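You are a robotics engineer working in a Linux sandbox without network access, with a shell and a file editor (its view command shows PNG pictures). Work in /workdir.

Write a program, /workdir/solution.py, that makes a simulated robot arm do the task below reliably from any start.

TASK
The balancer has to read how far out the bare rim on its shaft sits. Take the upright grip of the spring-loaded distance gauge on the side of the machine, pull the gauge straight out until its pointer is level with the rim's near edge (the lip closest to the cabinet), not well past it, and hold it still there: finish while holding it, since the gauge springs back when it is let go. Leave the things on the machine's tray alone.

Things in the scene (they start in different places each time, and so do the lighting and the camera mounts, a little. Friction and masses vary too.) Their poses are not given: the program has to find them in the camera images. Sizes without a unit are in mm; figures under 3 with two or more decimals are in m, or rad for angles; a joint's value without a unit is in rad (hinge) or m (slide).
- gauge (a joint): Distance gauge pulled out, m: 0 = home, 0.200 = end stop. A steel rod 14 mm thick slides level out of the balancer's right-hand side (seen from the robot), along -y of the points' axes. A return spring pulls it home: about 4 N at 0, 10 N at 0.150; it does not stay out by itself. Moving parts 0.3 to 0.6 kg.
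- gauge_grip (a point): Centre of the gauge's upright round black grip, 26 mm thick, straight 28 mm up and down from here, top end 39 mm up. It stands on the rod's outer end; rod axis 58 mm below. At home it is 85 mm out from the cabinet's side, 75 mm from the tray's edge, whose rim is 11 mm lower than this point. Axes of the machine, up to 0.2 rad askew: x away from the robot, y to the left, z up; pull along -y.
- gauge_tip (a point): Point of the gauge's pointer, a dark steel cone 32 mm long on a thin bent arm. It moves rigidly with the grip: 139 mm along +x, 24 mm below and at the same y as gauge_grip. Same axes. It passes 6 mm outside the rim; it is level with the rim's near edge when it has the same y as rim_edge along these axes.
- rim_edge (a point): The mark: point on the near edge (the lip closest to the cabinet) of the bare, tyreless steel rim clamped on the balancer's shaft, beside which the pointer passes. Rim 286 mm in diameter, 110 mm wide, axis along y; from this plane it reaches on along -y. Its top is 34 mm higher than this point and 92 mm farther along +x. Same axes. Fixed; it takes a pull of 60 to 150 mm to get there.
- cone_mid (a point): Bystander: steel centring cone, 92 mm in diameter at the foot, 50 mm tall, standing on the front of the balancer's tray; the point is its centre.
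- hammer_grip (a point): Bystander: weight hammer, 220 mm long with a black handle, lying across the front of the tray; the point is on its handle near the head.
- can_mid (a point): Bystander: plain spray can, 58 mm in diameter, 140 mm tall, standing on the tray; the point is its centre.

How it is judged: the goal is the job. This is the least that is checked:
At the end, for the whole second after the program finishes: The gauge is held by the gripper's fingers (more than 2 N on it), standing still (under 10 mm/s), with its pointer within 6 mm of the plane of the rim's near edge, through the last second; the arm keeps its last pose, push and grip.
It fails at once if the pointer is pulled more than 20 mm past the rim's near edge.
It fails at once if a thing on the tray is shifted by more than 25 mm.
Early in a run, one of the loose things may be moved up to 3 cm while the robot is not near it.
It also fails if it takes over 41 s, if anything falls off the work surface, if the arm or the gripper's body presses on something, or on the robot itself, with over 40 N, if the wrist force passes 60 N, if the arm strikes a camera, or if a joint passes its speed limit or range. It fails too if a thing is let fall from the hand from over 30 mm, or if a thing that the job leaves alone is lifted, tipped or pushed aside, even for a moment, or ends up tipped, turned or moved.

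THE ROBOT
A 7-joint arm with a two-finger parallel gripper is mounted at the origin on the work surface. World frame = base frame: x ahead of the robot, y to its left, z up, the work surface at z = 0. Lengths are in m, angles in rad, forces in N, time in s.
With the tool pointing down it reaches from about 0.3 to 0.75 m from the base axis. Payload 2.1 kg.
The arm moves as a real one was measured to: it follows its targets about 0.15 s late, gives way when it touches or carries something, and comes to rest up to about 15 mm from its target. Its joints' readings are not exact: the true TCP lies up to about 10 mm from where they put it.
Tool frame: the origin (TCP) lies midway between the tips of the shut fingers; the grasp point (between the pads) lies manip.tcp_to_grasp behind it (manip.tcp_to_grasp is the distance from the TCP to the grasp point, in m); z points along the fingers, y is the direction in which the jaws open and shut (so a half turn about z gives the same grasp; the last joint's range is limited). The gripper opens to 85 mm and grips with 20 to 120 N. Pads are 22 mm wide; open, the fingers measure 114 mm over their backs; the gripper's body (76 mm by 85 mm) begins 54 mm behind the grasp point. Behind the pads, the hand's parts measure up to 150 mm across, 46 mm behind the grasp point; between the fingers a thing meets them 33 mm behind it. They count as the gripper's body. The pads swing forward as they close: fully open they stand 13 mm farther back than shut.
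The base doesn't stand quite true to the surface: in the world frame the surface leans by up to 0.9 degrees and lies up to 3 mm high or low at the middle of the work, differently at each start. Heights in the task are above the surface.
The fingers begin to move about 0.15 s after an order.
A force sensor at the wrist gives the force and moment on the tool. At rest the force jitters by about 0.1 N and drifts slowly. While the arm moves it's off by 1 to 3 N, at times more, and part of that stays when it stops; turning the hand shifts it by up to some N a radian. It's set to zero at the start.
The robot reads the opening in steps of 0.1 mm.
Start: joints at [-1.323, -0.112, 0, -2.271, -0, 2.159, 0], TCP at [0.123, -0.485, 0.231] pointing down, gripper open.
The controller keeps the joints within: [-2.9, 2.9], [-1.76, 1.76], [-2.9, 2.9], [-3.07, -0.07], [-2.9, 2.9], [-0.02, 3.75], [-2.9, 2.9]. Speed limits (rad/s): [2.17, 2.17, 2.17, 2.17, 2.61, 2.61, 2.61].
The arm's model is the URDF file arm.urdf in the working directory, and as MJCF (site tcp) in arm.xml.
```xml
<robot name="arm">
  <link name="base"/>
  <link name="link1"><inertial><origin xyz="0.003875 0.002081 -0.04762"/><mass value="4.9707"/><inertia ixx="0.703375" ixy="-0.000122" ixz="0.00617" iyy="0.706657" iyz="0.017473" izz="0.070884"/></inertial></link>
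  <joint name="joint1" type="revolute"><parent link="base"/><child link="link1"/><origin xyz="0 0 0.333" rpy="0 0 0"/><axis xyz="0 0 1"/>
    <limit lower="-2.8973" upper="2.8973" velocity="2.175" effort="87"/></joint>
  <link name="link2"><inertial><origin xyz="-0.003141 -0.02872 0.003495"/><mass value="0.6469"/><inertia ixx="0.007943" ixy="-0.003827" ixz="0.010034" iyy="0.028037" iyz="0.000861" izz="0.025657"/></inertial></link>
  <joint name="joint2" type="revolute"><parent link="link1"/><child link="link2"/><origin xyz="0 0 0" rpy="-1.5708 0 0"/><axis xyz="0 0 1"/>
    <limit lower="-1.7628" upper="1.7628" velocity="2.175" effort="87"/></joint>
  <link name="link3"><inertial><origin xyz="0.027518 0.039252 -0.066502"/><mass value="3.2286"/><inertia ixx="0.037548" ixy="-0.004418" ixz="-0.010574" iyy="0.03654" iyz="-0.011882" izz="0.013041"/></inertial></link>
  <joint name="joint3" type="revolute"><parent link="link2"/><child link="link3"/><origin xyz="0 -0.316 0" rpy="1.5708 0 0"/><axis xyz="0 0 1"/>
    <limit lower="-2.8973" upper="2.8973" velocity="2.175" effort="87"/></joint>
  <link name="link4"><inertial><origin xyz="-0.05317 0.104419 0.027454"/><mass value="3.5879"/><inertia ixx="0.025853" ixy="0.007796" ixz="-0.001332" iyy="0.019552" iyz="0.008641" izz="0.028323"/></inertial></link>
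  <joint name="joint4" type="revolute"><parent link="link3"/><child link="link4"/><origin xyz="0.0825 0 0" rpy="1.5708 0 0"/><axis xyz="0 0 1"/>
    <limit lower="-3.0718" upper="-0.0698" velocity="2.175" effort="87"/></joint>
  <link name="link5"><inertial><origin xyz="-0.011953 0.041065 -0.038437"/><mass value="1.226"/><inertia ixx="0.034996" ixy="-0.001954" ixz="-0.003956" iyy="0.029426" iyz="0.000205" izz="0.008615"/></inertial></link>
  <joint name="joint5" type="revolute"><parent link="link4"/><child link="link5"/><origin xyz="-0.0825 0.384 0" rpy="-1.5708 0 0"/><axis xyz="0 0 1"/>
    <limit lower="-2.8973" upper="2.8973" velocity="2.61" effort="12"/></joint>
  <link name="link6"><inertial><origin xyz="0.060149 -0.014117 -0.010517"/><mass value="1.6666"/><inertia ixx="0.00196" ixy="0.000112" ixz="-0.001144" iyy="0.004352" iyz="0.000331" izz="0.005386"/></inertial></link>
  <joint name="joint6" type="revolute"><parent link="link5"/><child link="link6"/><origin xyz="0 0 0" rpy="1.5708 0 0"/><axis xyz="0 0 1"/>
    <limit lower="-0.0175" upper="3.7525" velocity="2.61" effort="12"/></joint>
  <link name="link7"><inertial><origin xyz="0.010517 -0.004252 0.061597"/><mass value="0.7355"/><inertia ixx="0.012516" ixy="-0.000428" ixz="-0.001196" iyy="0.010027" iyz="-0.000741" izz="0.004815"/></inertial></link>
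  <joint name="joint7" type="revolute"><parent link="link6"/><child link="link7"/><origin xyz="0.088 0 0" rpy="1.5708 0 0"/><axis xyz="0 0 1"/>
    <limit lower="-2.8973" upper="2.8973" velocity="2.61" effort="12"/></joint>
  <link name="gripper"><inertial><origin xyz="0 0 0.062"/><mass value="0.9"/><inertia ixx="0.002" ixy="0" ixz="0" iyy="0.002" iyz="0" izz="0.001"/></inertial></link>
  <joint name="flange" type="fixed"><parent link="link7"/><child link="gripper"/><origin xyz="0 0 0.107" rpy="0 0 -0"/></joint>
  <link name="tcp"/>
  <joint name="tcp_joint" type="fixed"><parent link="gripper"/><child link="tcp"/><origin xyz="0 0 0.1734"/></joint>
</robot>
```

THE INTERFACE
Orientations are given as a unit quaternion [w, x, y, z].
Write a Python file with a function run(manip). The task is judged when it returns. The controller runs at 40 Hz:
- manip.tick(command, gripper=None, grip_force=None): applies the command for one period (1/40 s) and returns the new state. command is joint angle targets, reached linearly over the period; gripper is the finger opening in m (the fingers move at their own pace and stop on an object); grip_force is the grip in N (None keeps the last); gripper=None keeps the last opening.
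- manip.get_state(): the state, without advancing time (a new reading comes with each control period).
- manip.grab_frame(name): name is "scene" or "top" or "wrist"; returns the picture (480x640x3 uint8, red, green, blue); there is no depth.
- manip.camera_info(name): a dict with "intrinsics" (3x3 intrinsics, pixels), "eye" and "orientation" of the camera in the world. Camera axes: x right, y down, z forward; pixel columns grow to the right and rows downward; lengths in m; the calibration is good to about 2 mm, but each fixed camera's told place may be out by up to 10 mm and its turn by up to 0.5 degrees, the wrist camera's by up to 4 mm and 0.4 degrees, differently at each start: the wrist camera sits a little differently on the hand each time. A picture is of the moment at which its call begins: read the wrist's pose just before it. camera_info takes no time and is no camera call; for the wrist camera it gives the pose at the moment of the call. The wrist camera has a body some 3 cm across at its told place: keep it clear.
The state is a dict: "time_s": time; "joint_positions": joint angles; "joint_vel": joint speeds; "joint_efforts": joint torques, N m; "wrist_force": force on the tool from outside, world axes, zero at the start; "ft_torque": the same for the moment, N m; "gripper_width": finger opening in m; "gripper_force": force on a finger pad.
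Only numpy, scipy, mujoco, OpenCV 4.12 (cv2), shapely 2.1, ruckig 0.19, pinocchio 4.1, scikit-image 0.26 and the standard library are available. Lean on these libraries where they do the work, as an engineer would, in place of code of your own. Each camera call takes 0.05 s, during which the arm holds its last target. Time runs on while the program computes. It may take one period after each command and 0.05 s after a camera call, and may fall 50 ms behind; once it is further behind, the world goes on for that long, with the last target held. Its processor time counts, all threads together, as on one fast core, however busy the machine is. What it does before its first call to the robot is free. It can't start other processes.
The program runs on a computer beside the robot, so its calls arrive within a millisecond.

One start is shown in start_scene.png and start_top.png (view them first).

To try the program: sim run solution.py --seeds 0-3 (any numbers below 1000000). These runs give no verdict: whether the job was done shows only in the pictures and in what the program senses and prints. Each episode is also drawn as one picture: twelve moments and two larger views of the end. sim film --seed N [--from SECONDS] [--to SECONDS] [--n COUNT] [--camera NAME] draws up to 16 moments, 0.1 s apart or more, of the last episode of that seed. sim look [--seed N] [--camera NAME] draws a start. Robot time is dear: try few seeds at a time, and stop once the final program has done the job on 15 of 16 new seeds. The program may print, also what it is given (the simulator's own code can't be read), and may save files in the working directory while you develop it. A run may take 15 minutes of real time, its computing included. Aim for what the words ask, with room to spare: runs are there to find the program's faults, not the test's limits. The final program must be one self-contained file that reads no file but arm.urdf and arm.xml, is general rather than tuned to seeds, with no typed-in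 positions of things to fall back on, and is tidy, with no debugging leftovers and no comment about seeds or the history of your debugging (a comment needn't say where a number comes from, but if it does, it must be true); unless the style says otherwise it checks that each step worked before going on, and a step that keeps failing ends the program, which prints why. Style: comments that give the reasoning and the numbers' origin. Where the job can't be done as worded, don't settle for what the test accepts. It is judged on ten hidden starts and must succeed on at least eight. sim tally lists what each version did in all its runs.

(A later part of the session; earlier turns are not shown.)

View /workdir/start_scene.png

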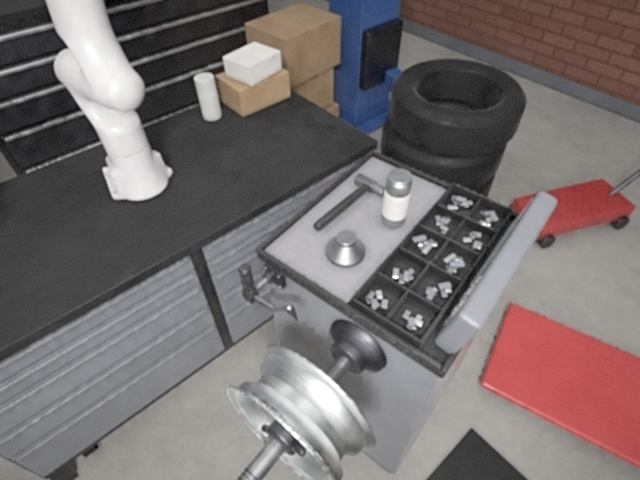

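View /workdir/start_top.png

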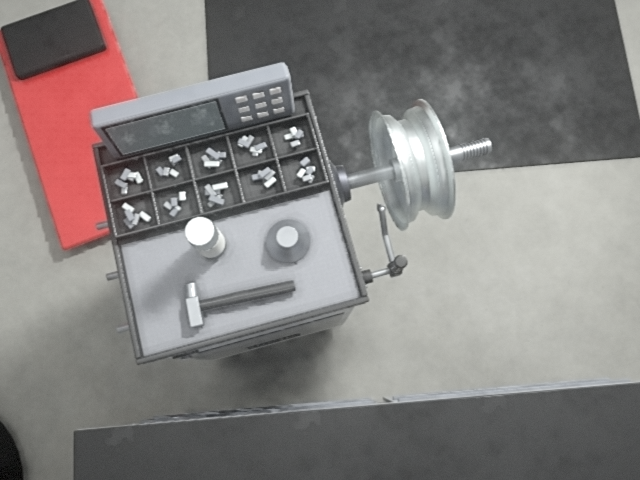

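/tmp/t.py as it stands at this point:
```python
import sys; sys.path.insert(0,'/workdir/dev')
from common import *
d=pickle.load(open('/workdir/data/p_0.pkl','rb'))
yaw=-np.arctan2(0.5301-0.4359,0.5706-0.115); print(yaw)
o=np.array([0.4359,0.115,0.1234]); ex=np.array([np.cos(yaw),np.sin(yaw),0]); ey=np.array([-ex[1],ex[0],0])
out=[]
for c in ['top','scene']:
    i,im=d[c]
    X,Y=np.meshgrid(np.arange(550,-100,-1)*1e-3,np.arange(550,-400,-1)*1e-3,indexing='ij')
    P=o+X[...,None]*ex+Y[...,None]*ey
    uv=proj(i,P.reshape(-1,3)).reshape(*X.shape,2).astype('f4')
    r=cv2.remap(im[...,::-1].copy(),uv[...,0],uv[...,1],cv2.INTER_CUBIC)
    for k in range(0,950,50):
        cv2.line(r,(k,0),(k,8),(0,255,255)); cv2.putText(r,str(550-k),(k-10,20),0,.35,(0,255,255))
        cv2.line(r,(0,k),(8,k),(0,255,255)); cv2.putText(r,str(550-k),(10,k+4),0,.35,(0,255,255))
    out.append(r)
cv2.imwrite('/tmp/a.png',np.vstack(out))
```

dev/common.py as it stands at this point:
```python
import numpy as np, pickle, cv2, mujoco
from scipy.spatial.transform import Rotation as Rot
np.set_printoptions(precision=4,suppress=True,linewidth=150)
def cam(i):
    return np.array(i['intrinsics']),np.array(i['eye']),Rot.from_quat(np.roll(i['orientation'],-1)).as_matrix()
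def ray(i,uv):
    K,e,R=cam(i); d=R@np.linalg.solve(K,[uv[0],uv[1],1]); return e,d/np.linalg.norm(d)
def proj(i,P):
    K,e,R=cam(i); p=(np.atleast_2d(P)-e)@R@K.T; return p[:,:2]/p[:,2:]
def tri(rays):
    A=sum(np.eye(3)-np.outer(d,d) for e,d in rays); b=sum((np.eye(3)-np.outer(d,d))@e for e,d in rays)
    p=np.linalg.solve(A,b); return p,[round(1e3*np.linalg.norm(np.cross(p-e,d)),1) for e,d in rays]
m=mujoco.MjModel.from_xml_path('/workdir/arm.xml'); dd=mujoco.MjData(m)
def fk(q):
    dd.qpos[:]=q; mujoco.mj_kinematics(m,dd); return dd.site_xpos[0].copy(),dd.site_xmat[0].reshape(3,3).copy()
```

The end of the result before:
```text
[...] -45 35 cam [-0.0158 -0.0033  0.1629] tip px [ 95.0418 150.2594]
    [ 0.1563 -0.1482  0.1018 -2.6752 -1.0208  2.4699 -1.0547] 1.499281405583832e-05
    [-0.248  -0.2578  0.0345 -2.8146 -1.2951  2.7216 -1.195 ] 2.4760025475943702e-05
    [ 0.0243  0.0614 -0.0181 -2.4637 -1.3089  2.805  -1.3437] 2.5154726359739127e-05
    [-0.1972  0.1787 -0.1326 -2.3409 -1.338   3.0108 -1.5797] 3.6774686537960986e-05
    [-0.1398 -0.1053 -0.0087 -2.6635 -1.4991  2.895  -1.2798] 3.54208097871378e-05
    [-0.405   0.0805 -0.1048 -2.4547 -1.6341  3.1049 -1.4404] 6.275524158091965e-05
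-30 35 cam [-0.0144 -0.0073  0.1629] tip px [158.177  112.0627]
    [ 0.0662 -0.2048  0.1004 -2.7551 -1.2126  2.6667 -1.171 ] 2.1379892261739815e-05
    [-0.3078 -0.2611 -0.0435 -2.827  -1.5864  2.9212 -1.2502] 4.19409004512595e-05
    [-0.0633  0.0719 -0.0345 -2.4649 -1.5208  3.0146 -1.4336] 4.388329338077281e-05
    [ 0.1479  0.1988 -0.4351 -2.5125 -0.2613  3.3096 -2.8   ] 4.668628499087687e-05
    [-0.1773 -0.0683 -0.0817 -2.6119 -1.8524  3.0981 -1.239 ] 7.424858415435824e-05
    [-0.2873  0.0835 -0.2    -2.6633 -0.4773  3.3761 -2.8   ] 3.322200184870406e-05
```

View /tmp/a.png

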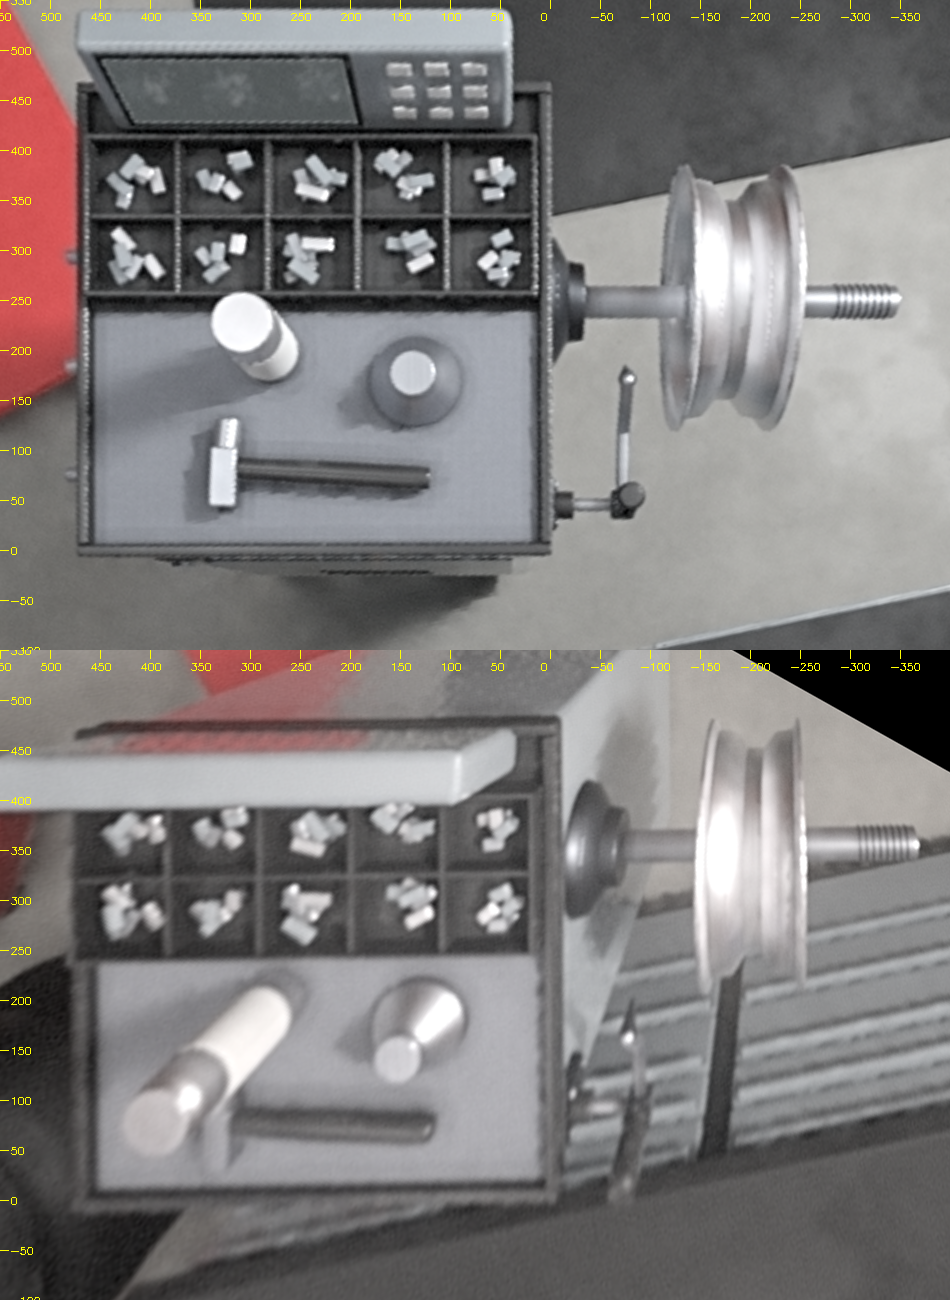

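```bash
cd /workdir; cat > dev/base.py <<'E'
import cv2
import mujoco
import numpy as np
from scipy.optimize import least_squares, minimize
from scipy.spatial.transform import Rotation

cv2.setNumThreads(1)
DT = 1 / 40
UP = np.array([0.0, 0.0, 1.0])
Q_LOW = np.array([-2.9, -1.76, -2.9, -3.07, -2.9, -0.02, -2.9])
Q_HIGH = np.array([2.9, 1.76, 2.9, -0.07, 2.9, 3.75, 2.9])

def rot_z(a):
    return Rotation.from_euler("z", a).as_matrix()

class View:
    def __init__(self, info, rgb):
        self.K = np.array(info["intrinsics"])
        self.eye = np.array(info["eye"])
        self.R = Rotation.from_quat(np.roll(info["orientation"], -1)).as_matrix()
        self.rgb = rgb
        self.log = np.log(cv2.cvtColor(rgb, cv2.COLOR_RGB2GRAY).astype(np.float32) + 20)
    def project(self, points):
        p = (points - self.eye) @ self.R @ self.K.T
        return p[..., :2] / p[..., 2:]
    def sample(self, uv, image=None):
        uv = uv.astype(np.float32)
        return cv2.remap(self.log if image is None else image, uv[..., 0], uv[..., 1], cv2.INTER_LINEAR, borderMode=cv2.BORDER_REPLICATE)

# mat, relative to the grip's centre
MAT_X = (-0.036, 0.195)
MAT_Y = (0.091, 0.530)
MAT_Z = -0.016

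def mat_template(cell):
    band = 0.010
    x = np.arange(MAT_X[0] - band + cell / 2, MAT_X[1] + band, cell)
    y = np.arange(MAT_Y[0] - band + cell / 2, MAT_Y[1] + band, cell)
    depth = np.minimum.outer(np.minimum(x - MAT_X[0], MAT_X[1] - x), np.minimum(y - MAT_Y[0], MAT_Y[1] - y))
    light, dark = (depth > 0) & (depth < 2 * band), depth <= 0
    return (light / light.sum() - dark / dark.sum()).astype(np.float32), np.array([x[0], y[0], 0])

def search_mat(views, centre, half, cell, heights, yaws):
    template, first = mat_template(cell)
    n = int(half / cell)
    i, j = np.mgrid[-n:n + template.shape[0], -n:n + template.shape[1]]
    grid = np.stack([i * cell, j * cell, np.full(i.shape, MAT_Z)], -1) + first
    best = (-np.inf,)
    for yaw in yaws:
        R = rot_z(yaw)
        turned = grid @ R.T
        for z in heights:
            origin = np.array([centre[0], centre[1], z])
            flat = sum(v.sample(v.project(turned + origin)) for v in views) / len(views)
            _, score, _, (col, row) = cv2.minMaxLoc(cv2.matchTemplate(flat, template, cv2.TM_CCORR))
            if score > best[0]:
                best = (score, origin + R @ [(row - n) * cell, (col - n) * cell, 0], yaw)
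    return best

def find_machine(top, scene):
    s, g, yaw = search_mat([top], (0.5, 0.0), 0.25, 0.005, np.arange(0.0, 0.31, 0.075), np.arange(-0.26, 0.27, 0.04))
    print(s, g, yaw)
    s, g, yaw = search_mat([top, scene], g, 0.04, 0.005, g[2] + np.arange(-0.08, 0.081, 0.01), yaw + np.arange(-0.03, 0.031, 0.015))
    print(s, g, yaw)
    s, g, yaw = search_mat([top, scene], g, 0.008, 0.002, g[2] + np.arange(-0.009, 0.01, 0.003), yaw + np.arange(-0.01, 0.011, 0.005))
    print(s, g, yaw)
    return g, yaw

def hand_rotation(heading, tilt):
    out = np.array([np.cos(heading), np.sin(heading), 0])
    z = out * np.sin(tilt) - UP * np.cos(tilt)
    x = -out * np.cos(tilt) - UP * np.sin(tilt)
    return np.column_stack([x, np.cross(z, x), z])

class Arm:
    def __init__(self, manip):
        self.model = mujoco.MjModel.from_xml_path("arm.xml")
        self.data = mujoco.MjData(self.model)
        self.manip = manip
        self.state = manip.get_state()
        self.goal = self.state["joint_positions"].copy()
        self.trim = np.zeros(7)
        self.log = []
    def fk(self, q):
        self.data.qpos[:] = q
        mujoco.mj_kinematics(self.model, self.data)
        R = self.data.site_xmat[0].reshape(3, 3).copy()
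        return self.data.site_xpos[0] - self.manip.tcp_to_grasp * R[:, 2], R
    def pose(self):
        return self.fk(self.state["joint_positions"])
    def ik(self, p, R, q):
        q = q.copy()
        J = np.zeros((6, 7))
        for _ in range(60):
            p_now, R_now = self.fk(q)
            error = np.r_[p - p_now, Rotation.from_matrix(R @ R_now.T).as_rotvec()]
            if np.abs(error).max() < 2e-5:
                return q
            mujoco.mj_comPos(self.model, self.data)
            mujoco.mj_jac(self.model, self.data, J[:3], J[3:], p_now, self.model.site_bodyid[0])
            step = J.T @ np.linalg.solve(J @ J.T + 1e-5 * np.eye(6), error)
            q = np.clip(q + step * min(1, 0.2 / np.abs(step).max()), Q_LOW + 0.06, Q_HIGH - 0.06)
        raise RuntimeError("out of reach")
    def tick(self, q, **grip):
        self.goal = q
        self.state = self.manip.tick(q + self.trim, **grip)
        self.log.append((q, self.trim.copy(), self.state))
    def wait(self, seconds, **grip):
        for _ in range(round(seconds / DT)):
            self.tick(self.goal, **grip)
    @staticmethod
    def ramp(seconds):
        t = np.linspace(0, 1, round(seconds / DT) + 1)[1:]
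        return t ** 3 * (10 - 15 * t + 6 * t * t)
    def swing(self, q):
        start = self.goal
        for s in self.ramp(max(0.6, np.abs(q - start).max() * 1.875 / 1.2)):
            self.tick(start + s * (q - start))
    def glide(self, p, seconds):
        start, R = self.fk(self.goal)
        for s in self.ramp(seconds):
            self.tick(self.ik(start + s * (p - start), R, self.goal))
    def settle(self, seconds):
        self.wait(0.25)
        for _ in range(round(seconds / DT)):
            self.trim += 2.5 * DT * (self.goal - self.state["joint_positions"])
            self.tick(self.goal)
        self.wait(0.2)
E
cat > /tmp/t.py <<'E'
import sys; sys.path.insert(0,'/workdir/dev')
from base import *; import pickle,time
d=pickle.load(open('/workdir/data/p_0.pkl','rb'))
t=time.process_time(); find_machine(View(*d['top']),View(*d['scene'])); print(time.process_time()-t)
E
python /tmp/t.py
cat dev/base.py > dev/c1.py; cat >> dev/c1.py <<'E'
import pickle,glob
def run(manip):
    np.set_printoptions(precision=4,suppress=True)
    arm=Arm(manip); D={}
    def snap(k,c='wrist'):
        i=manip.camera_info(c); s=manip.get_state(); D[k]=(i,manip.grab_frame(c)); D[k+'_s']=s
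        if c=='wrist': print(k,s['time_s'],'err',(arm.pose()[0]-arm.fk(arm.goal)[0])*1e3,'trim',arm.trim,s['wrist_force'])
        return View(*D[k])
    g,yaw=find_machine(snap('top','top'),snap('scene','scene'))
    D['g']=g;D['yaw']=yaw
    M=rot_z(yaw); R=hand_rotation(yaw+np.radians(35),np.radians(35))
    q=arm.ik(g+M@[0,-.10,.17],R,np.array([-.2,0,0,-2.4,1,2.6,1.2]))
    arm.swing(q); arm.wait(.5); snap('a0'); arm.settle(.8); snap('a')
    arm.glide(g+M@[0,0,.17],1.0); arm.settle(.6); snap('b')
    arm.glide(g+M@[0,0,.09],1.0); arm.settle(.6); snap('c')
    D['log']=arm.log
    n=len(glob.glob('data/c_*.pkl')); pickle.dump(D,open(f'data/c_{n}.pkl','wb'))
E
sim run dev/c1.py --seeds 0
```

```text
0.5151616334915161 [0.46154036 0.03421777 0.15      ] -0.22
0.5154265761375427 [0.4713604  0.03232918 0.13      ] -0.19
0.556982696056366 [0.47098268 0.03036517 0.136     ] -0.19
0.4521085410000001
seed 0: ran (10.67 s, 0.22 s of it while the program computed)
  peaks (forces smoothed over 0.04 s; joint_speed as a share of its limit): {'wrist_N': 1.1, 'joint_speed': 0.46}
  printed:
    0.5151616334915161 [0.4615 0.0342 0.15  ] -0.22
    0.5154265761375427 [0.4714 0.0323 0.13  ] -0.19
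    0.556982696056366 [0.471  0.0304 0.136 ] -0.19
    a0 3.8167 err [-0.5998 -0.636  -6.0101] trim [0. 0. 0. 0. 0. 0. 0.] [ 0.8084 -1.1114  0.6129]
    a 5.1167 err [-0.6206  0.0998  0.0223] trim [ 0.0222 -0.0287 -0.0089 -0.0227  0.0193  0.0389  0.0099] [ 0.766  -1.2966  0.474 ]
    b 7.2167 err [-2.1491  1.5952  1.578 ] trim [ 0.0021 -0.0119  0.0105 -0.0103  0.0198  0.0339  0.0074] [ 0.7561 -1.1326  0.6044]
    c 9.3167 err [-0.5643 -0.2209 -0.043 ] trim [ 0.0271  0.0143 -0.0192  0.0106  0.0295  0.0329 -0.0348] [ 0.8966 -1.3404  0.6263]
seed 0 drawn, picture: /workdir/pics/film_2_0.png
1 run
```

```bash
cd /workdir; cat > /tmp/t.py <<'E'
import sys; sys.path.insert(0,'/workdir/dev')
from common import *
d=pickle.load(open('/workdir/data/c_0.pkl','rb'))
cv2.imwrite('/tmp/a.png',np.vstack([np.hstack([d['a0'][1],d['a'][1]]),np.hstack([d['b'][1],d['c'][1]])])[...,::-1])
for k,(q,tr,s) in enumerate(d['log']):
    if k%6==0: print('%.2f'%s['time_s'],((s['joint_positions']-q)*1e3).round(1),(tr*1e3).round(1),((fk(s['joint_positions'])[0]-fk(q)[0])*1e3).round(1))
E
python /tmp/t.py; python -c "import matplotlib"
```

View /tmp/a.png

View /workdir/pics/film_2_0.png

```text
0.34 [-0.  0. -0.  0. -0.  0. -0.] [0. 0. 0. 0. 0. 0. 0.] [-0. -0. -0.]
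0.49 [-1.8  0.8 -0.1  0.6 -1.3 -0.6 -3.5] [0. 0. 0. 0. 0. 0. 0.] [-1.2 -0.3 -0.2]
0.64 [-10.6   4.9  -0.3   4.3  -8.   -3.8 -20.7] [0. 0. 0. 0. 0. 0. 0.] [-6.6 -2.  -0.9]
0.79 [-25.5  14.1   1.2  13.1 -22.9 -11.  -50.3] [0. 0. 0. 0. 0. 0. 0.] [-15.4  -5.4  -2.1]
0.94 [-39.9  29.5   3.7  27.5 -39.  -23.  -78.6] [0. 0. 0. 0. 0. 0. 0.] [-23.2  -9.6  -4.4]
1.09 [ -54.6   47.9    6.2   45.7  -51.5  -40.1 -109.4] [0. 0. 0. 0. 0. 0. 0.] [-29.6 -14.5  -7. ]
1.24 [ -69.5   60.1    8.6   60.9  -63.   -58.3 -140.3] [0. 0. 0. 0. 0. 0. 0.] [-35.  -19.5  -8. ]
1.39 [ -82.7   67.4   11.1   70.5  -73.6  -68.7 -168. ] [0. 0. 0. 0. 0. 0. 0.] [-37.9 -25.4  -8.5]
1.54 [ -93.6   73.3   13.5   76.8  -82.7  -75.  -190.6] [0. 0. 0. 0. 0. 0. 0.] [-38.  -31.3  -9.4]
1.69 [-101.6   78.1   15.2   81.2  -89.6  -79.2 -207.1] [0. 0. 0. 0. 0. 0. 0.] [-35.5 -36.5 -10.3]
1.84 [-106.2   80.8   16.4   83.5  -93.7  -81.7 -216.3] [0. 0. 0. 0. 0. 0. 0.] [-30.9 -40.  -10.8]
1.99 [-107.1   81.    16.8   83.   -94.8  -82.3 -217.6] [0. 0. 0. 0. 0. 0. 0.] [-24.8 -41.2 -10.9]
2.14 [-104.2   78.8   16.4   79.9  -92.7  -80.9 -210.9] [0. 0. 0. 0. 0. 0. 0.] [-18.5 -40.  -10.7]
2.29 [ -97.6   74.5   15.2   74.3  -87.6  -77.7 -196.5] [0. 0. 0. 0. 0. 0. 0.] [-12.7 -36.6 -10.3]
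2.44 [ -87.6   68.3   13.4   66.9  -79.8  -72.9 -175.2] [0. 0. 0. 0. 0. 0. 0.] [ -8.  -31.6  -9.7]
2.59 [ -74.9   60.7   11.    58.2  -69.9  -67.  -148.2] [0. 0. 0. 0. 0. 0. 0.] [ -4.7 -25.4  -9. ]
2.74 [ -60.3   52.3    8.3   48.8  -58.7  -60.3 -117.6] [0. 0. 0. 0. 0. 0. 0.] [ -2.6 -18.9  -8.3]
2.89 [-45.7  43.8   6.1  39.6 -47.  -53.4 -85.6] [0. 0. 0. 0. 0. 0. 0.] [ -1.6 -12.5  -7.7]
3.04 [-32.6  35.9   5.   31.3 -35.9 -46.9 -55.3] [0. 0. 0. 0. 0. 0. 0.] [-1.3 -6.8 -7.1]
3.19 [-22.7  29.7   4.5  24.8 -27.  -41.7 -30.5] [0. 0. 0. 0. 0. 0. 0.] [-1.2 -2.5 -6.6]
3.34 [-18.   26.2   4.5  21.1 -21.5 -38.5 -15.6] [0. 0. 0. 0. 0. 0. 0.] [-1.3 -0.4 -6.4]
3.49 [-17.7  25.7   4.5  20.3 -19.8 -37.6 -11.1] [0. 0. 0. 0. 0. 0. 0.] [-1.3 -0.4 -6.3]
3.64 [-17.7  25.7   4.5  20.3 -19.5 -37.4 -10. ] [0. 0. 0. 0. 0. 0. 0.] [-1.2 -0.4 -6.3]
3.79 [-17.7  25.7   4.5  20.3 -19.4 -37.3  -9.6] [0. 0. 0. 0. 0. 0. 0.] [-1.2 -0.4 -6.3]
3.99 [-17.7  25.7   4.5  20.3 -19.4 -37.3  -9.5] [0. 0. 0. 0. 0. 0. 0.] [-1.2 -0.4 -6.3]
4.14 [-17.7  25.7   4.5  20.3 -19.4 -37.3  -9.5] [ 1.1 -1.6 -0.3 -1.3  1.2  2.3  0.6] [-1.2 -0.4 -6.3]
4.29 [-17.3  25.3   4.5  19.8 -17.8 -34.5  -9.2] [  7.7 -11.2  -2.   -8.9   8.4  16.2   4.1] [-0.8 -0.7 -6. ]
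4.44 [-13.5  20.4   4.5  15.8 -11.6 -23.6  -7. ] [ 13.7 -20.1  -3.6 -15.8  14.1  27.5   7.3] [ 0.1 -0.8 -4.3]
4.59 [ -8.3  11.    4.5   8.8  -5.7 -12.5  -3.3] [ 17.9 -26.4  -5.3 -20.7  17.5  34.6   9.4] [ 0.3 -0.2 -2.2]
4.74 [-4.9  2.1  4.5  2.  -1.9 -4.7 -0.3] [ 20.4 -29.   -7.  -22.9  19.   37.9  10.1] [-0.2  0.2 -0.8]
4.89 [-3.5 -2.8  4.5 -2.   0.2 -0.3  1. ] [ 22.  -28.9  -8.7 -22.9  19.3  38.9  10. ] [-0.6  0.2 -0.1]
5.04 [-3.1 -3.7  4.5 -3.1  1.   1.7  1.3] [ 22.2 -28.7  -8.9 -22.7  19.3  38.9   9.9] [-0.6  0.1  0. ]
5.24 [-3.4 -3.6  3.7 -3.   0.9  1.6  0.7] [ 22.2 -28.7  -8.9 -22.7  19.3  38.9   9.9] [-0.7 -0.3  0. ]
5.39 [ -9.6  -0.8 -10.9   0.4  -4.2  -6.6 -13.2] [ 22.2 -28.7  -8.9 -22.7  19.3  38.9   9.9] [-2.  -7.2  0.1]
5.54 [-15.4   3.9 -46.5   6.  -13.8 -24.6 -41.6] [ 22.2 -28.7  -8.9 -22.7  19.3  38.9   9.9] [ -4.3 -19.8   0.2]
5.69 [-14.8   3.1 -69.5   6.2 -18.2 -37.  -60.4] [ 22.2 -28.7  -8.9 -22.7  19.3  38.9   9.9] [ -5.3 -26.    0.4]
5.84 [ -6.2  -3.7 -66.6   0.5 -15.4 -34.6 -56.2] [ 22.2 -28.7  -8.9 -22.7  19.3  38.9   9.9] [ -4.9 -21.9   0.9]
5.99 [  5.5  -9.5 -46.   -5.1  -9.  -20.9 -34. ] [ 22.2 -28.7  -8.9 -22.7  19.3  38.9   9.9] [ -3.9 -11.7   1.4]
6.14 [ 12.9 -11.2 -21.3  -6.8  -3.6  -5.5  -7.7] [ 22.2 -28.7  -8.9 -22.7  19.3  38.9   9.9] [-2.6 -1.7  2. ]
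6.29 [ 13.5 -11.2 -13.3  -7.4  -1.6   1.1   1.6] [ 22.2 -28.7  -8.9 -22.7  19.3  38.9   9.9] [-2.   0.4  2.1]
6.44 [ 13.5 -11.2 -13.3  -8.2  -0.4   3.2   1.6] [ 21.4 -28.   -8.1 -22.2  19.4  38.7   9.8] [-1.9 -0.   2. ]
6.59 [ 13.5 -11.2 -13.3  -8.3  -0.3   3.3   1.6] [ 16.4 -23.8  -3.1 -19.1  19.5  37.5   9.2] [-1.9 -0.   2. ]
6.74 [ 13.5 -11.2 -13.3  -8.3  -0.3   3.3   1.6] [ 11.3 -19.6   1.9 -16.   19.6  36.2   8.6] [-1.9 -0.   2. ]
6.89 [ 13.5 -11.2 -12.5  -8.3  -0.3   3.3   1.6] [  6.3 -15.4   6.8 -12.9  19.7  35.    8. ] [-1.9  0.3  1.9]
7.04 [ 13.5 -11.2 -10.4  -8.3  -0.3   3.3   1.8] [  2.1 -11.9  10.5 -10.3  19.8  33.9   7.4] [-2.   1.1  1.8]
7.19 [ 13.5 -11.2  -9.   -8.3  -0.3   3.3   2.2] [  2.1 -11.9  10.5 -10.3  19.8  33.9   7.4] [-2.1  1.6  1.6]
7.39 [ 11.8 -13.6  -8.6  -6.7  -3.1  -0.5   5. ] [  2.1 -11.9  10.5 -10.3  19.8  33.9   7.4] [-2.1  1.6  2.9]
7.54 [ -0.5 -31.5  -6.1   2.6 -22.3 -27.9  25.9] [  2.1 -11.9  10.5 -10.3  19.8  33.9   7.4] [-2.4  1.7 11.4]
7.69 [-28.3 -62.4   6.7   8.6 -55.4 -67.3  72. ] [  2.1 -11.9  10.5 -10.3  19.8  33.9   7.4] [-4.1  0.2 21.6]
7.84 [-58.8 -86.3  27.4   1.6 -84.6 -89.  109.2] [  2.1 -11.9  10.5 -10.3  19.8  33.9   7.4] [-6.1 -2.  25.2]
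7.99 [-70.9 -85.5  47.2 -12.3 -91.  -76.3 122. ] [  2.1 -11.9  10.5 -10.3  19.8  33.9   7.4] [-7.1 -1.7 20.4]
8.14 [-58.2 -57.9  49.5 -19.  -62.8 -41.9  97.5] [  2.1 -11.9  10.5 -10.3  19.8  33.9   7.4] [-6.9 -1.1 10.3]
8.29 [-35.  -26.2  35.6 -19.3 -22.4 -10.1  54.8] [  2.1 -11.9  10.5 -10.3  19.8  33.9   7.4] [-6.6 -2.2  0.1]
8.44 [-25.6 -18.6  29.  -18.6 -10.6  -0.2  41.3] [  2.1 -11.9  10.5 -10.3  19.8  33.9   7.4] [-6.1 -2.5 -1.6]
8.59 [-24.2 -18.6  28.3 -16.8  -9.7   0.7  40.7] [ 6.6 -8.4  5.2 -7.1 21.6 33.8 -0.2] [-5.2 -2.1 -0.6]
8.74 [-21.3 -18.6  25.  -15.7  -8.2   0.7  34.8] [ 15.4  -1.4  -5.1  -0.9  25.1  33.6 -14.8] [-4.7 -2.   0.1]
8.89 [-13.7 -18.2  16.3 -13.1  -5.1   0.7  22.9] [ 22.3   5.6 -13.2   4.6  27.7  33.3 -26.1] [-3.6 -1.5  1.5]
9.04 [ -6.1 -13.9   7.9  -9.3  -2.4   0.7  11.9] [ 26.2  11.9 -17.9   9.   29.1  33.  -32.9] [-2.4 -0.9  1.6]
9.19 [-1.2 -6.7  2.  -4.9 -0.8  0.7  4. ] [ 27.1  14.3 -19.2  10.6  29.5  32.9 -34.8] [-1.3 -0.4  0.7]
Traceback (most recent call last):
  File "<string>", line 1, in <module>
    import matplotlib
ModuleNotFoundError: No module named 'matplotlib'
```

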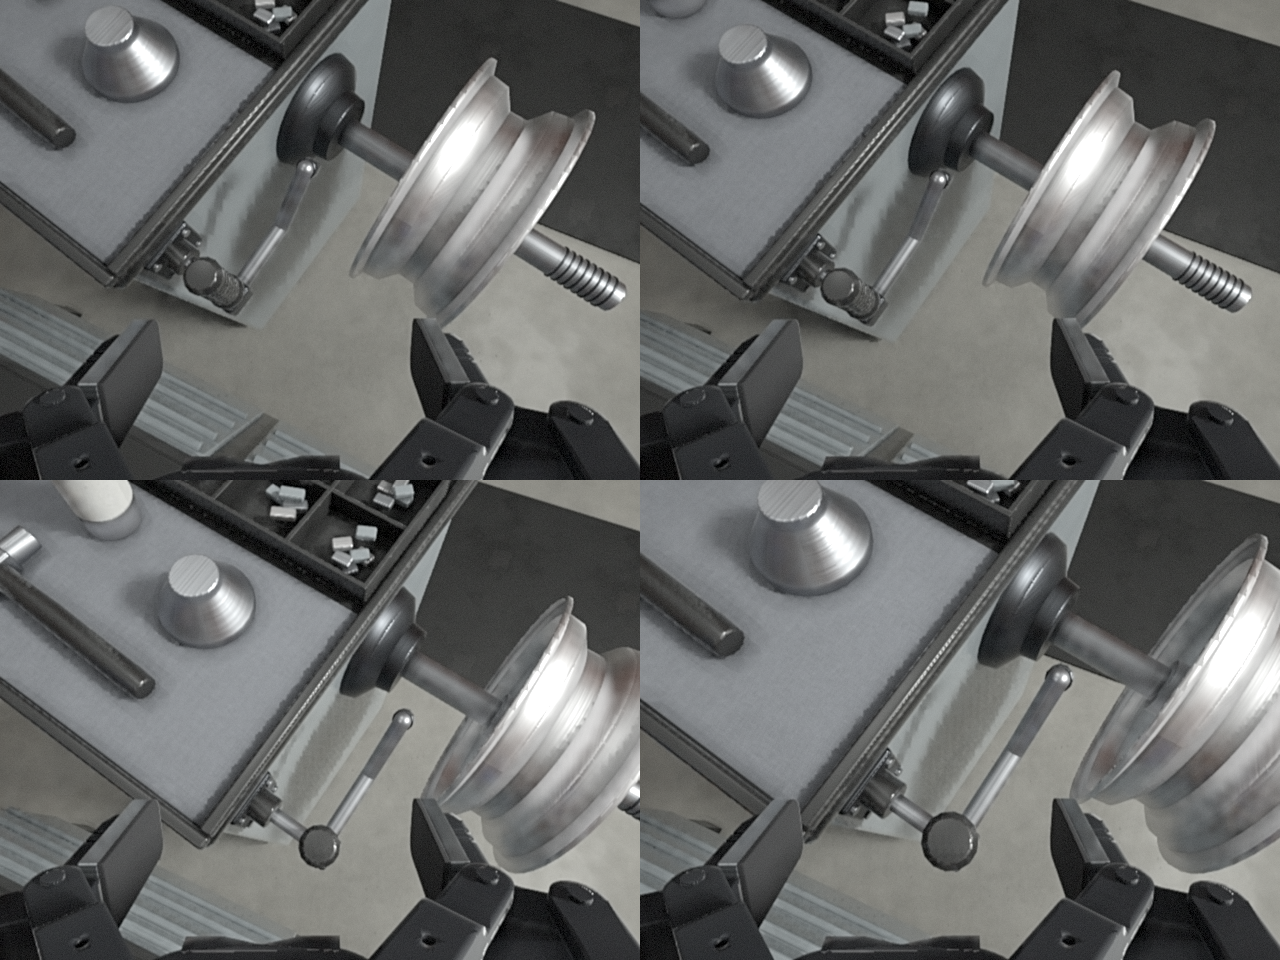

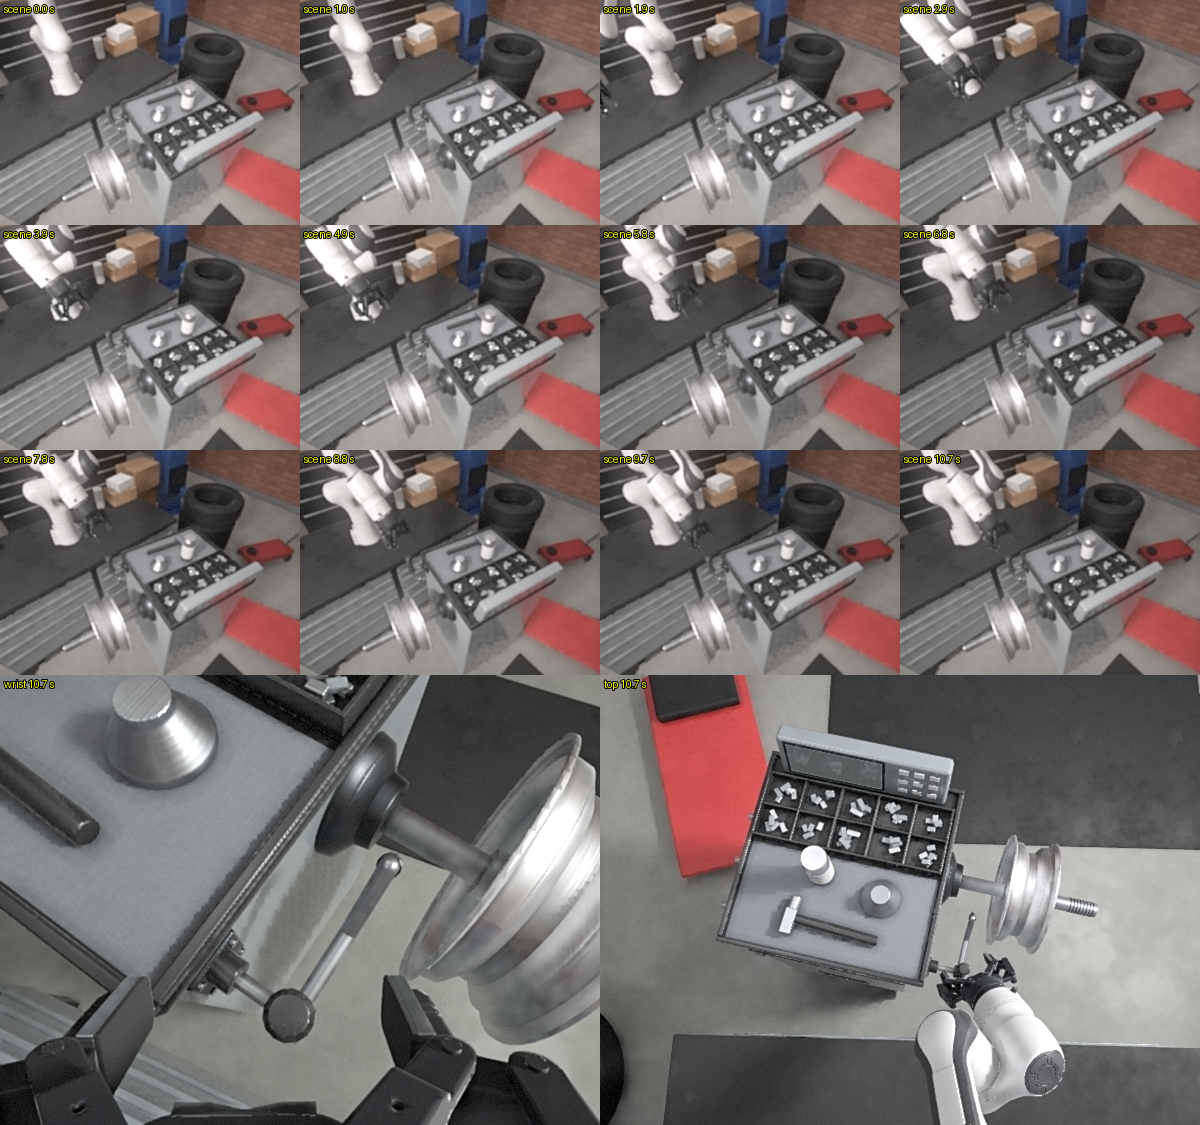

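```bash
cd /workdir; cat > /tmp/t.py <<'E'
import sys; sys.path.insert(0,'/workdir/dev')
from common import *
d=pickle.load(open('/workdir/data/c_0.pkl','rb'))
def z(k,x0,y0,x1,y1,f=4):
    r=cv2.resize(d[k][1][y0:y1,x0:x1,::-1],None,fx=f,fy=f,interpolation=cv2.INTER_CUBIC)
    r=(255*(r/255.)**.75).astype('u1')
    for x in range(x0,x1,20): cv2.putText(r,str(x),((x-x0)*f,12),0,.4,(0,255,255)); cv2.line(r,((x-x0)*f+f//2,12),((x-x0)*f+f//2,22),(0,255,255))
    for y in range(y0,y1,20): cv2.putText(r,str(y),(12,(y-y0)*f+6),0,.4,(0,255,255)); cv2.line(r,(0,(y-y0)*f+f//2),(10,(y-y0)*f+f//2),(0,255,255))
    return r
cv2.imwrite('/tmp/a.png',z('c',120,40,520,400))
cv2.imwrite('/tmp/b.png',z('a',80,40,520,340))
E
python /tmp/t.py
```

View /tmp/a.png

View /tmp/b.png

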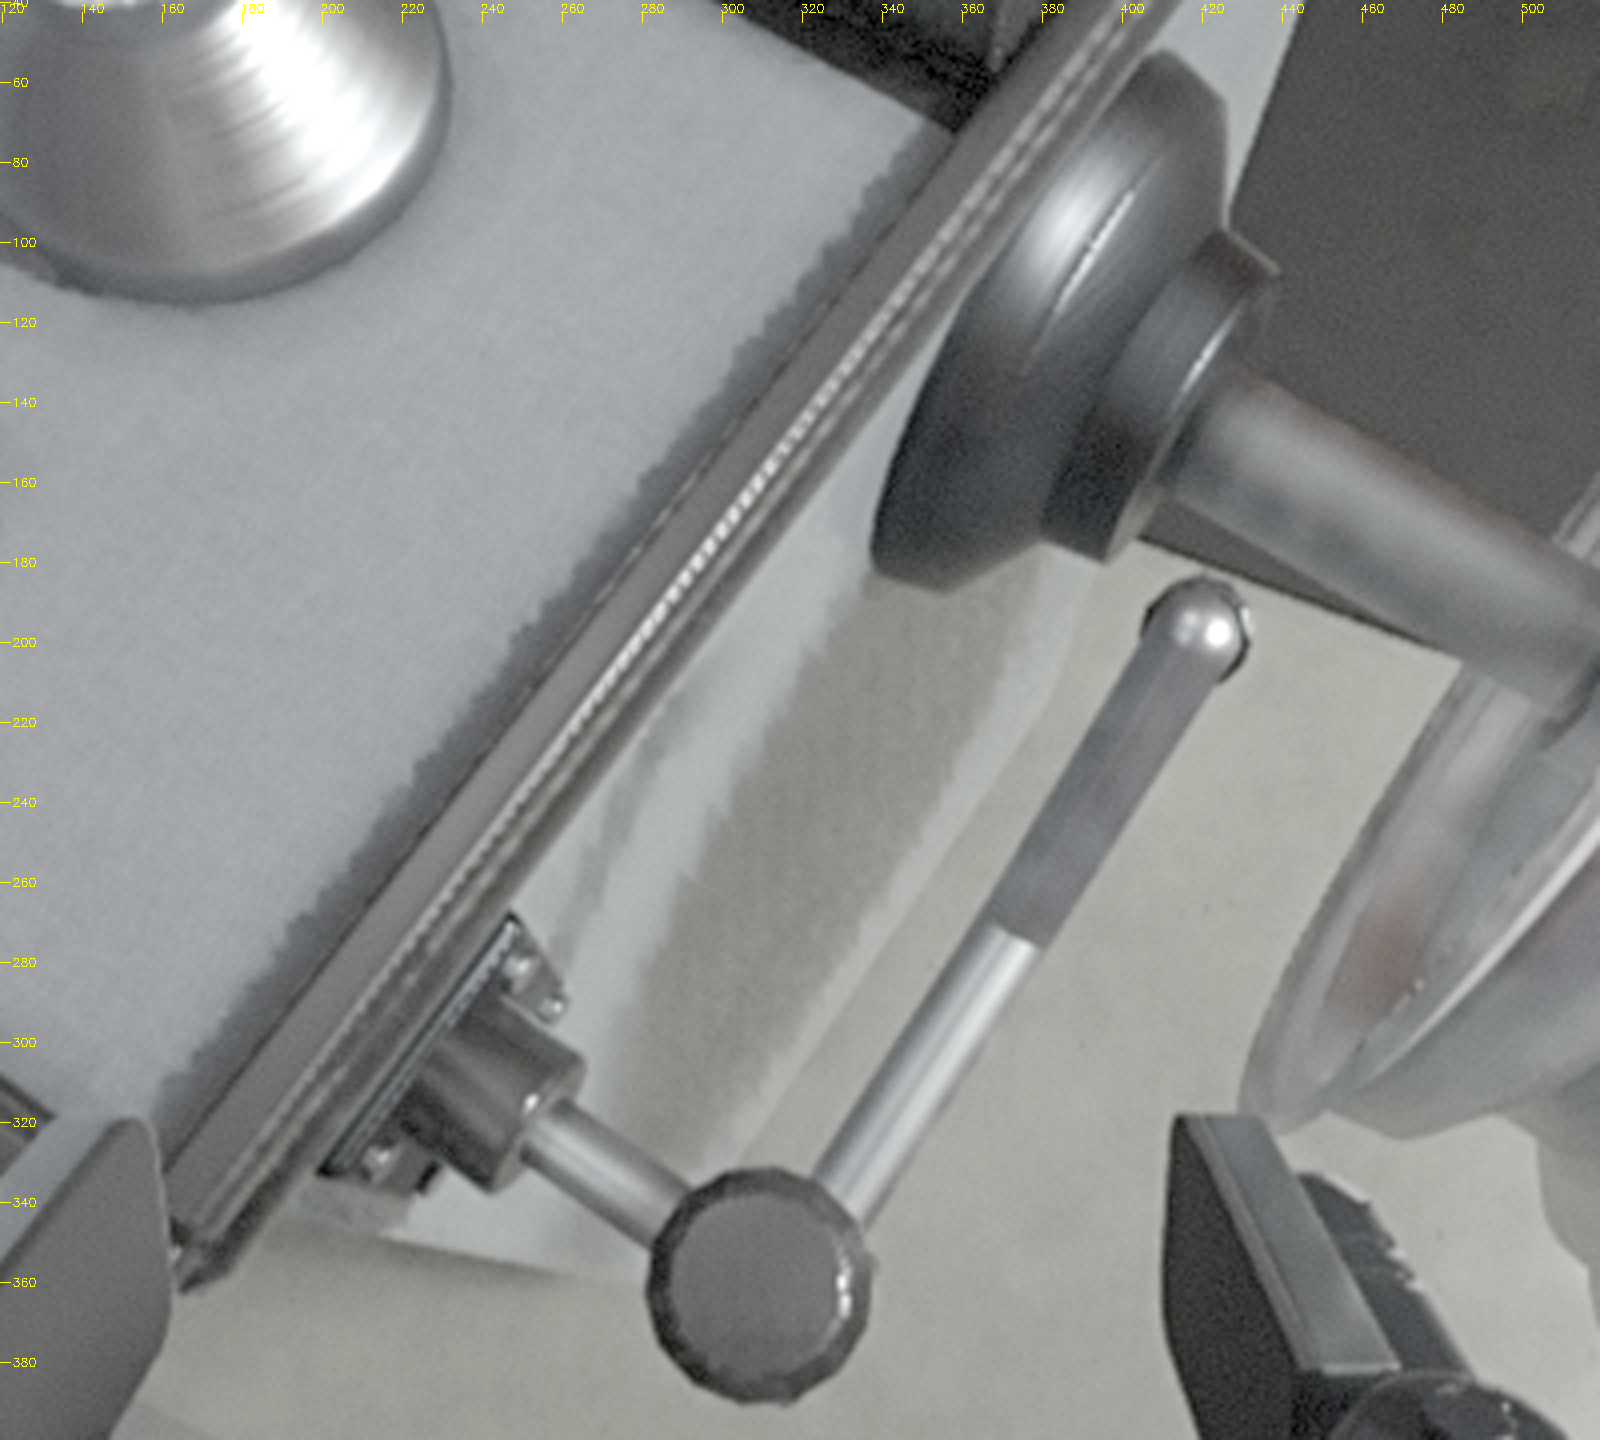

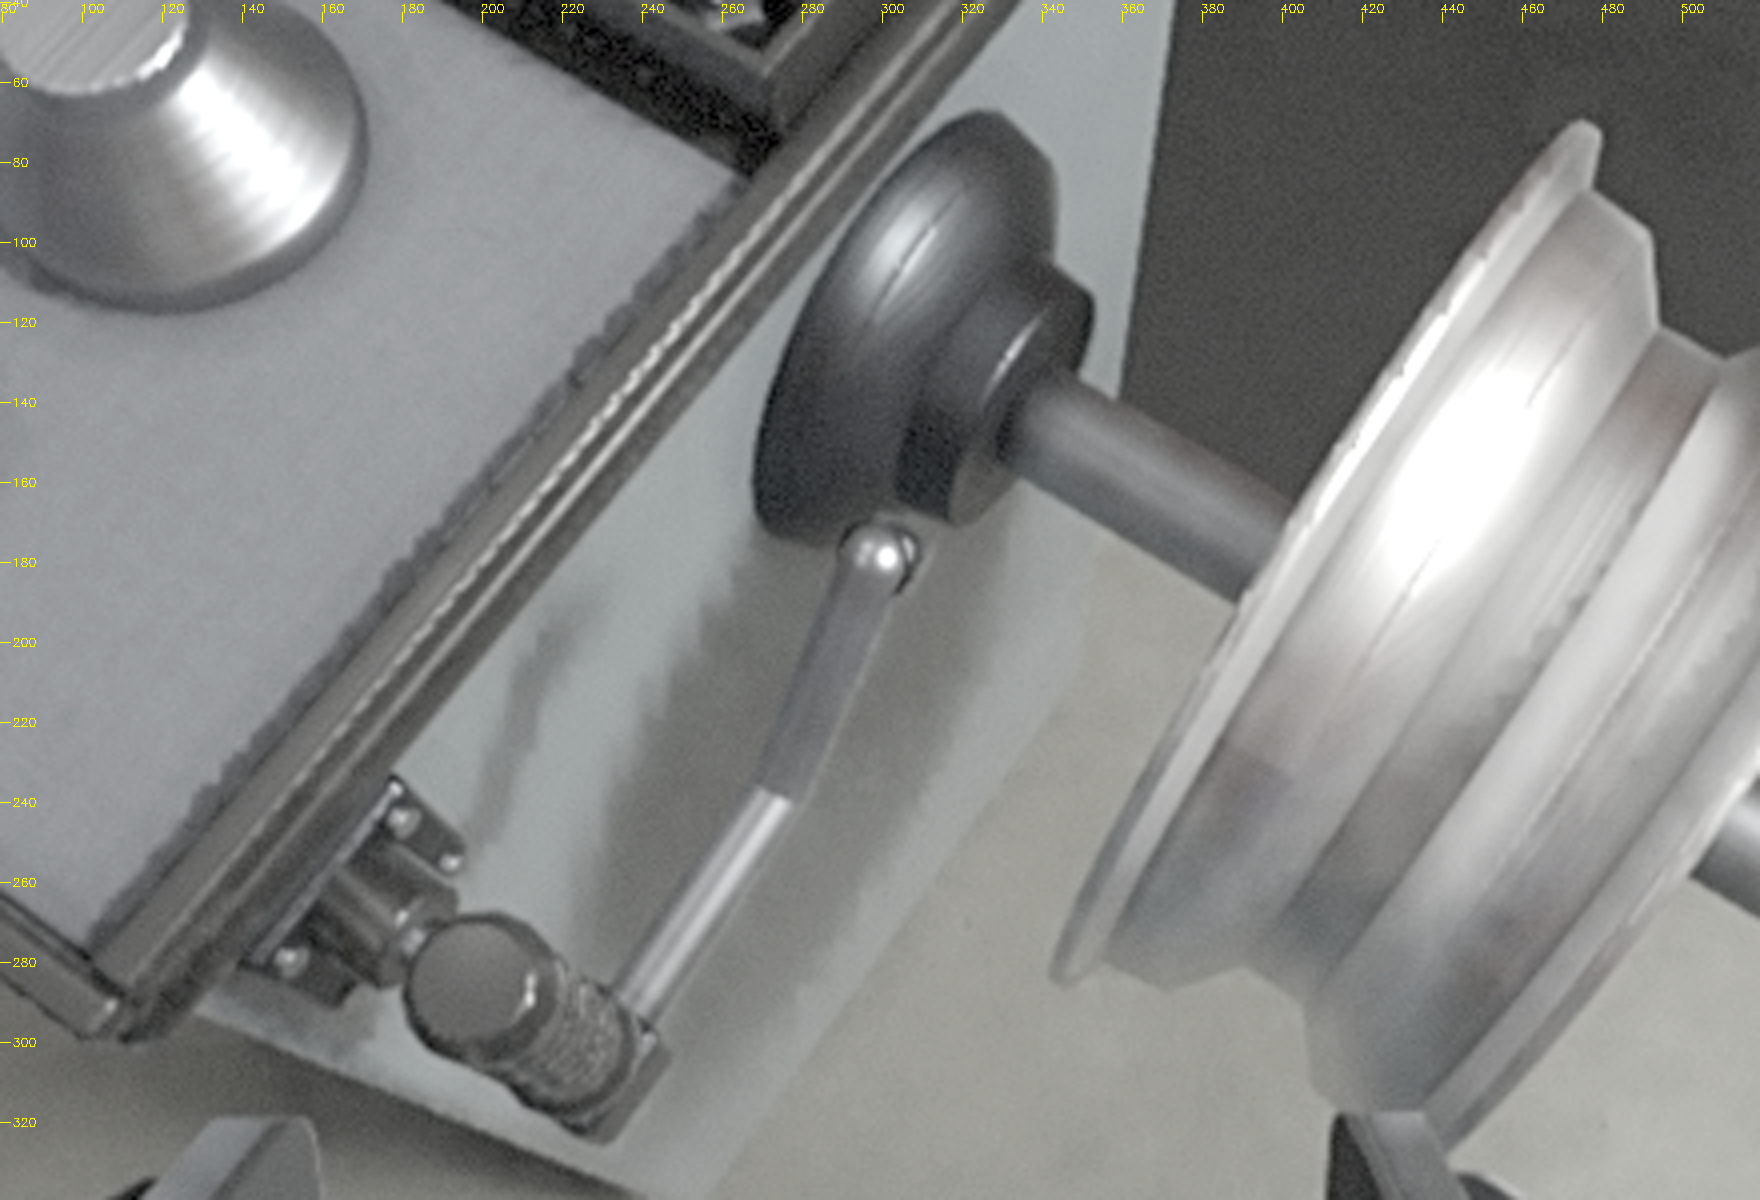

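```bash
cd /workdir; cat > /tmp/t.py <<'E'
import sys; sys.path.insert(0,'/workdir/dev')
from common import *
d=pickle.load(open('/workdir/data/c_0.pkl','rb'))
A,B,C=d['a'][0],d['b'][0],d['c'][0]
cap=tri([ray(A,(199,286)),ray(B,(319.5,366.5)),ray(C,(309.2,360.5))]);print(cap)
ball=tri([ray(A,(299,178.5)),ray(B,(403,237.5)),ray(C,(418.5,196.5))]);print(ball)
bend=tri([ray(A,(274,238)),ray(B,(369,297)),ray(C,(372.5,273))]);print(bend)
print(ball[0]-cap[0],bend[0]-cap[0], d['g'],d['yaw'])
for k in 'abc':
    K,e,R=cam(d[k][0]); p,Rt=fk(d[k+'_s']['joint_positions']); print(e,Rt.T@(e-p), (R.T@(cap[0]-e)))
v=ball[0]-cap[0]; print(np.arctan2(v[1],v[0]),np.hypot(*v[:2]))
E
python /tmp/t.py
```

```text
(array([0.4694, 0.021 , 0.1485]), [np.float64(2.0), np.float64(1.8), np.float64(1.8)])
(array([ 0.5912, -0.0002,  0.1158]), [np.float64(3.5), np.float64(2.1), np.float64(2.3)])
(array([0.5438, 0.0063, 0.0698]), [np.float64(2.6), np.float64(2.4), np.float64(2.9)])
[ 0.1219 -0.0213 -0.0327] [ 0.0744 -0.0147 -0.0787] [0.471  0.0304 0.136 ] -0.19
[ 0.4488 -0.0833  0.4509] [-0.0759 -0.0135 -0.1424] [-0.0874  0.0346  0.3064]
[0.4655 0.0159 0.4524] [-0.0759 -0.0135 -0.1424] [-0.0032  0.0896  0.2904]
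[0.4679 0.0144 0.3708] [-0.0759 -0.0135 -0.1424] [-0.0054  0.0644  0.2128]
-0.17266132704949572 0.12370050571804903
```

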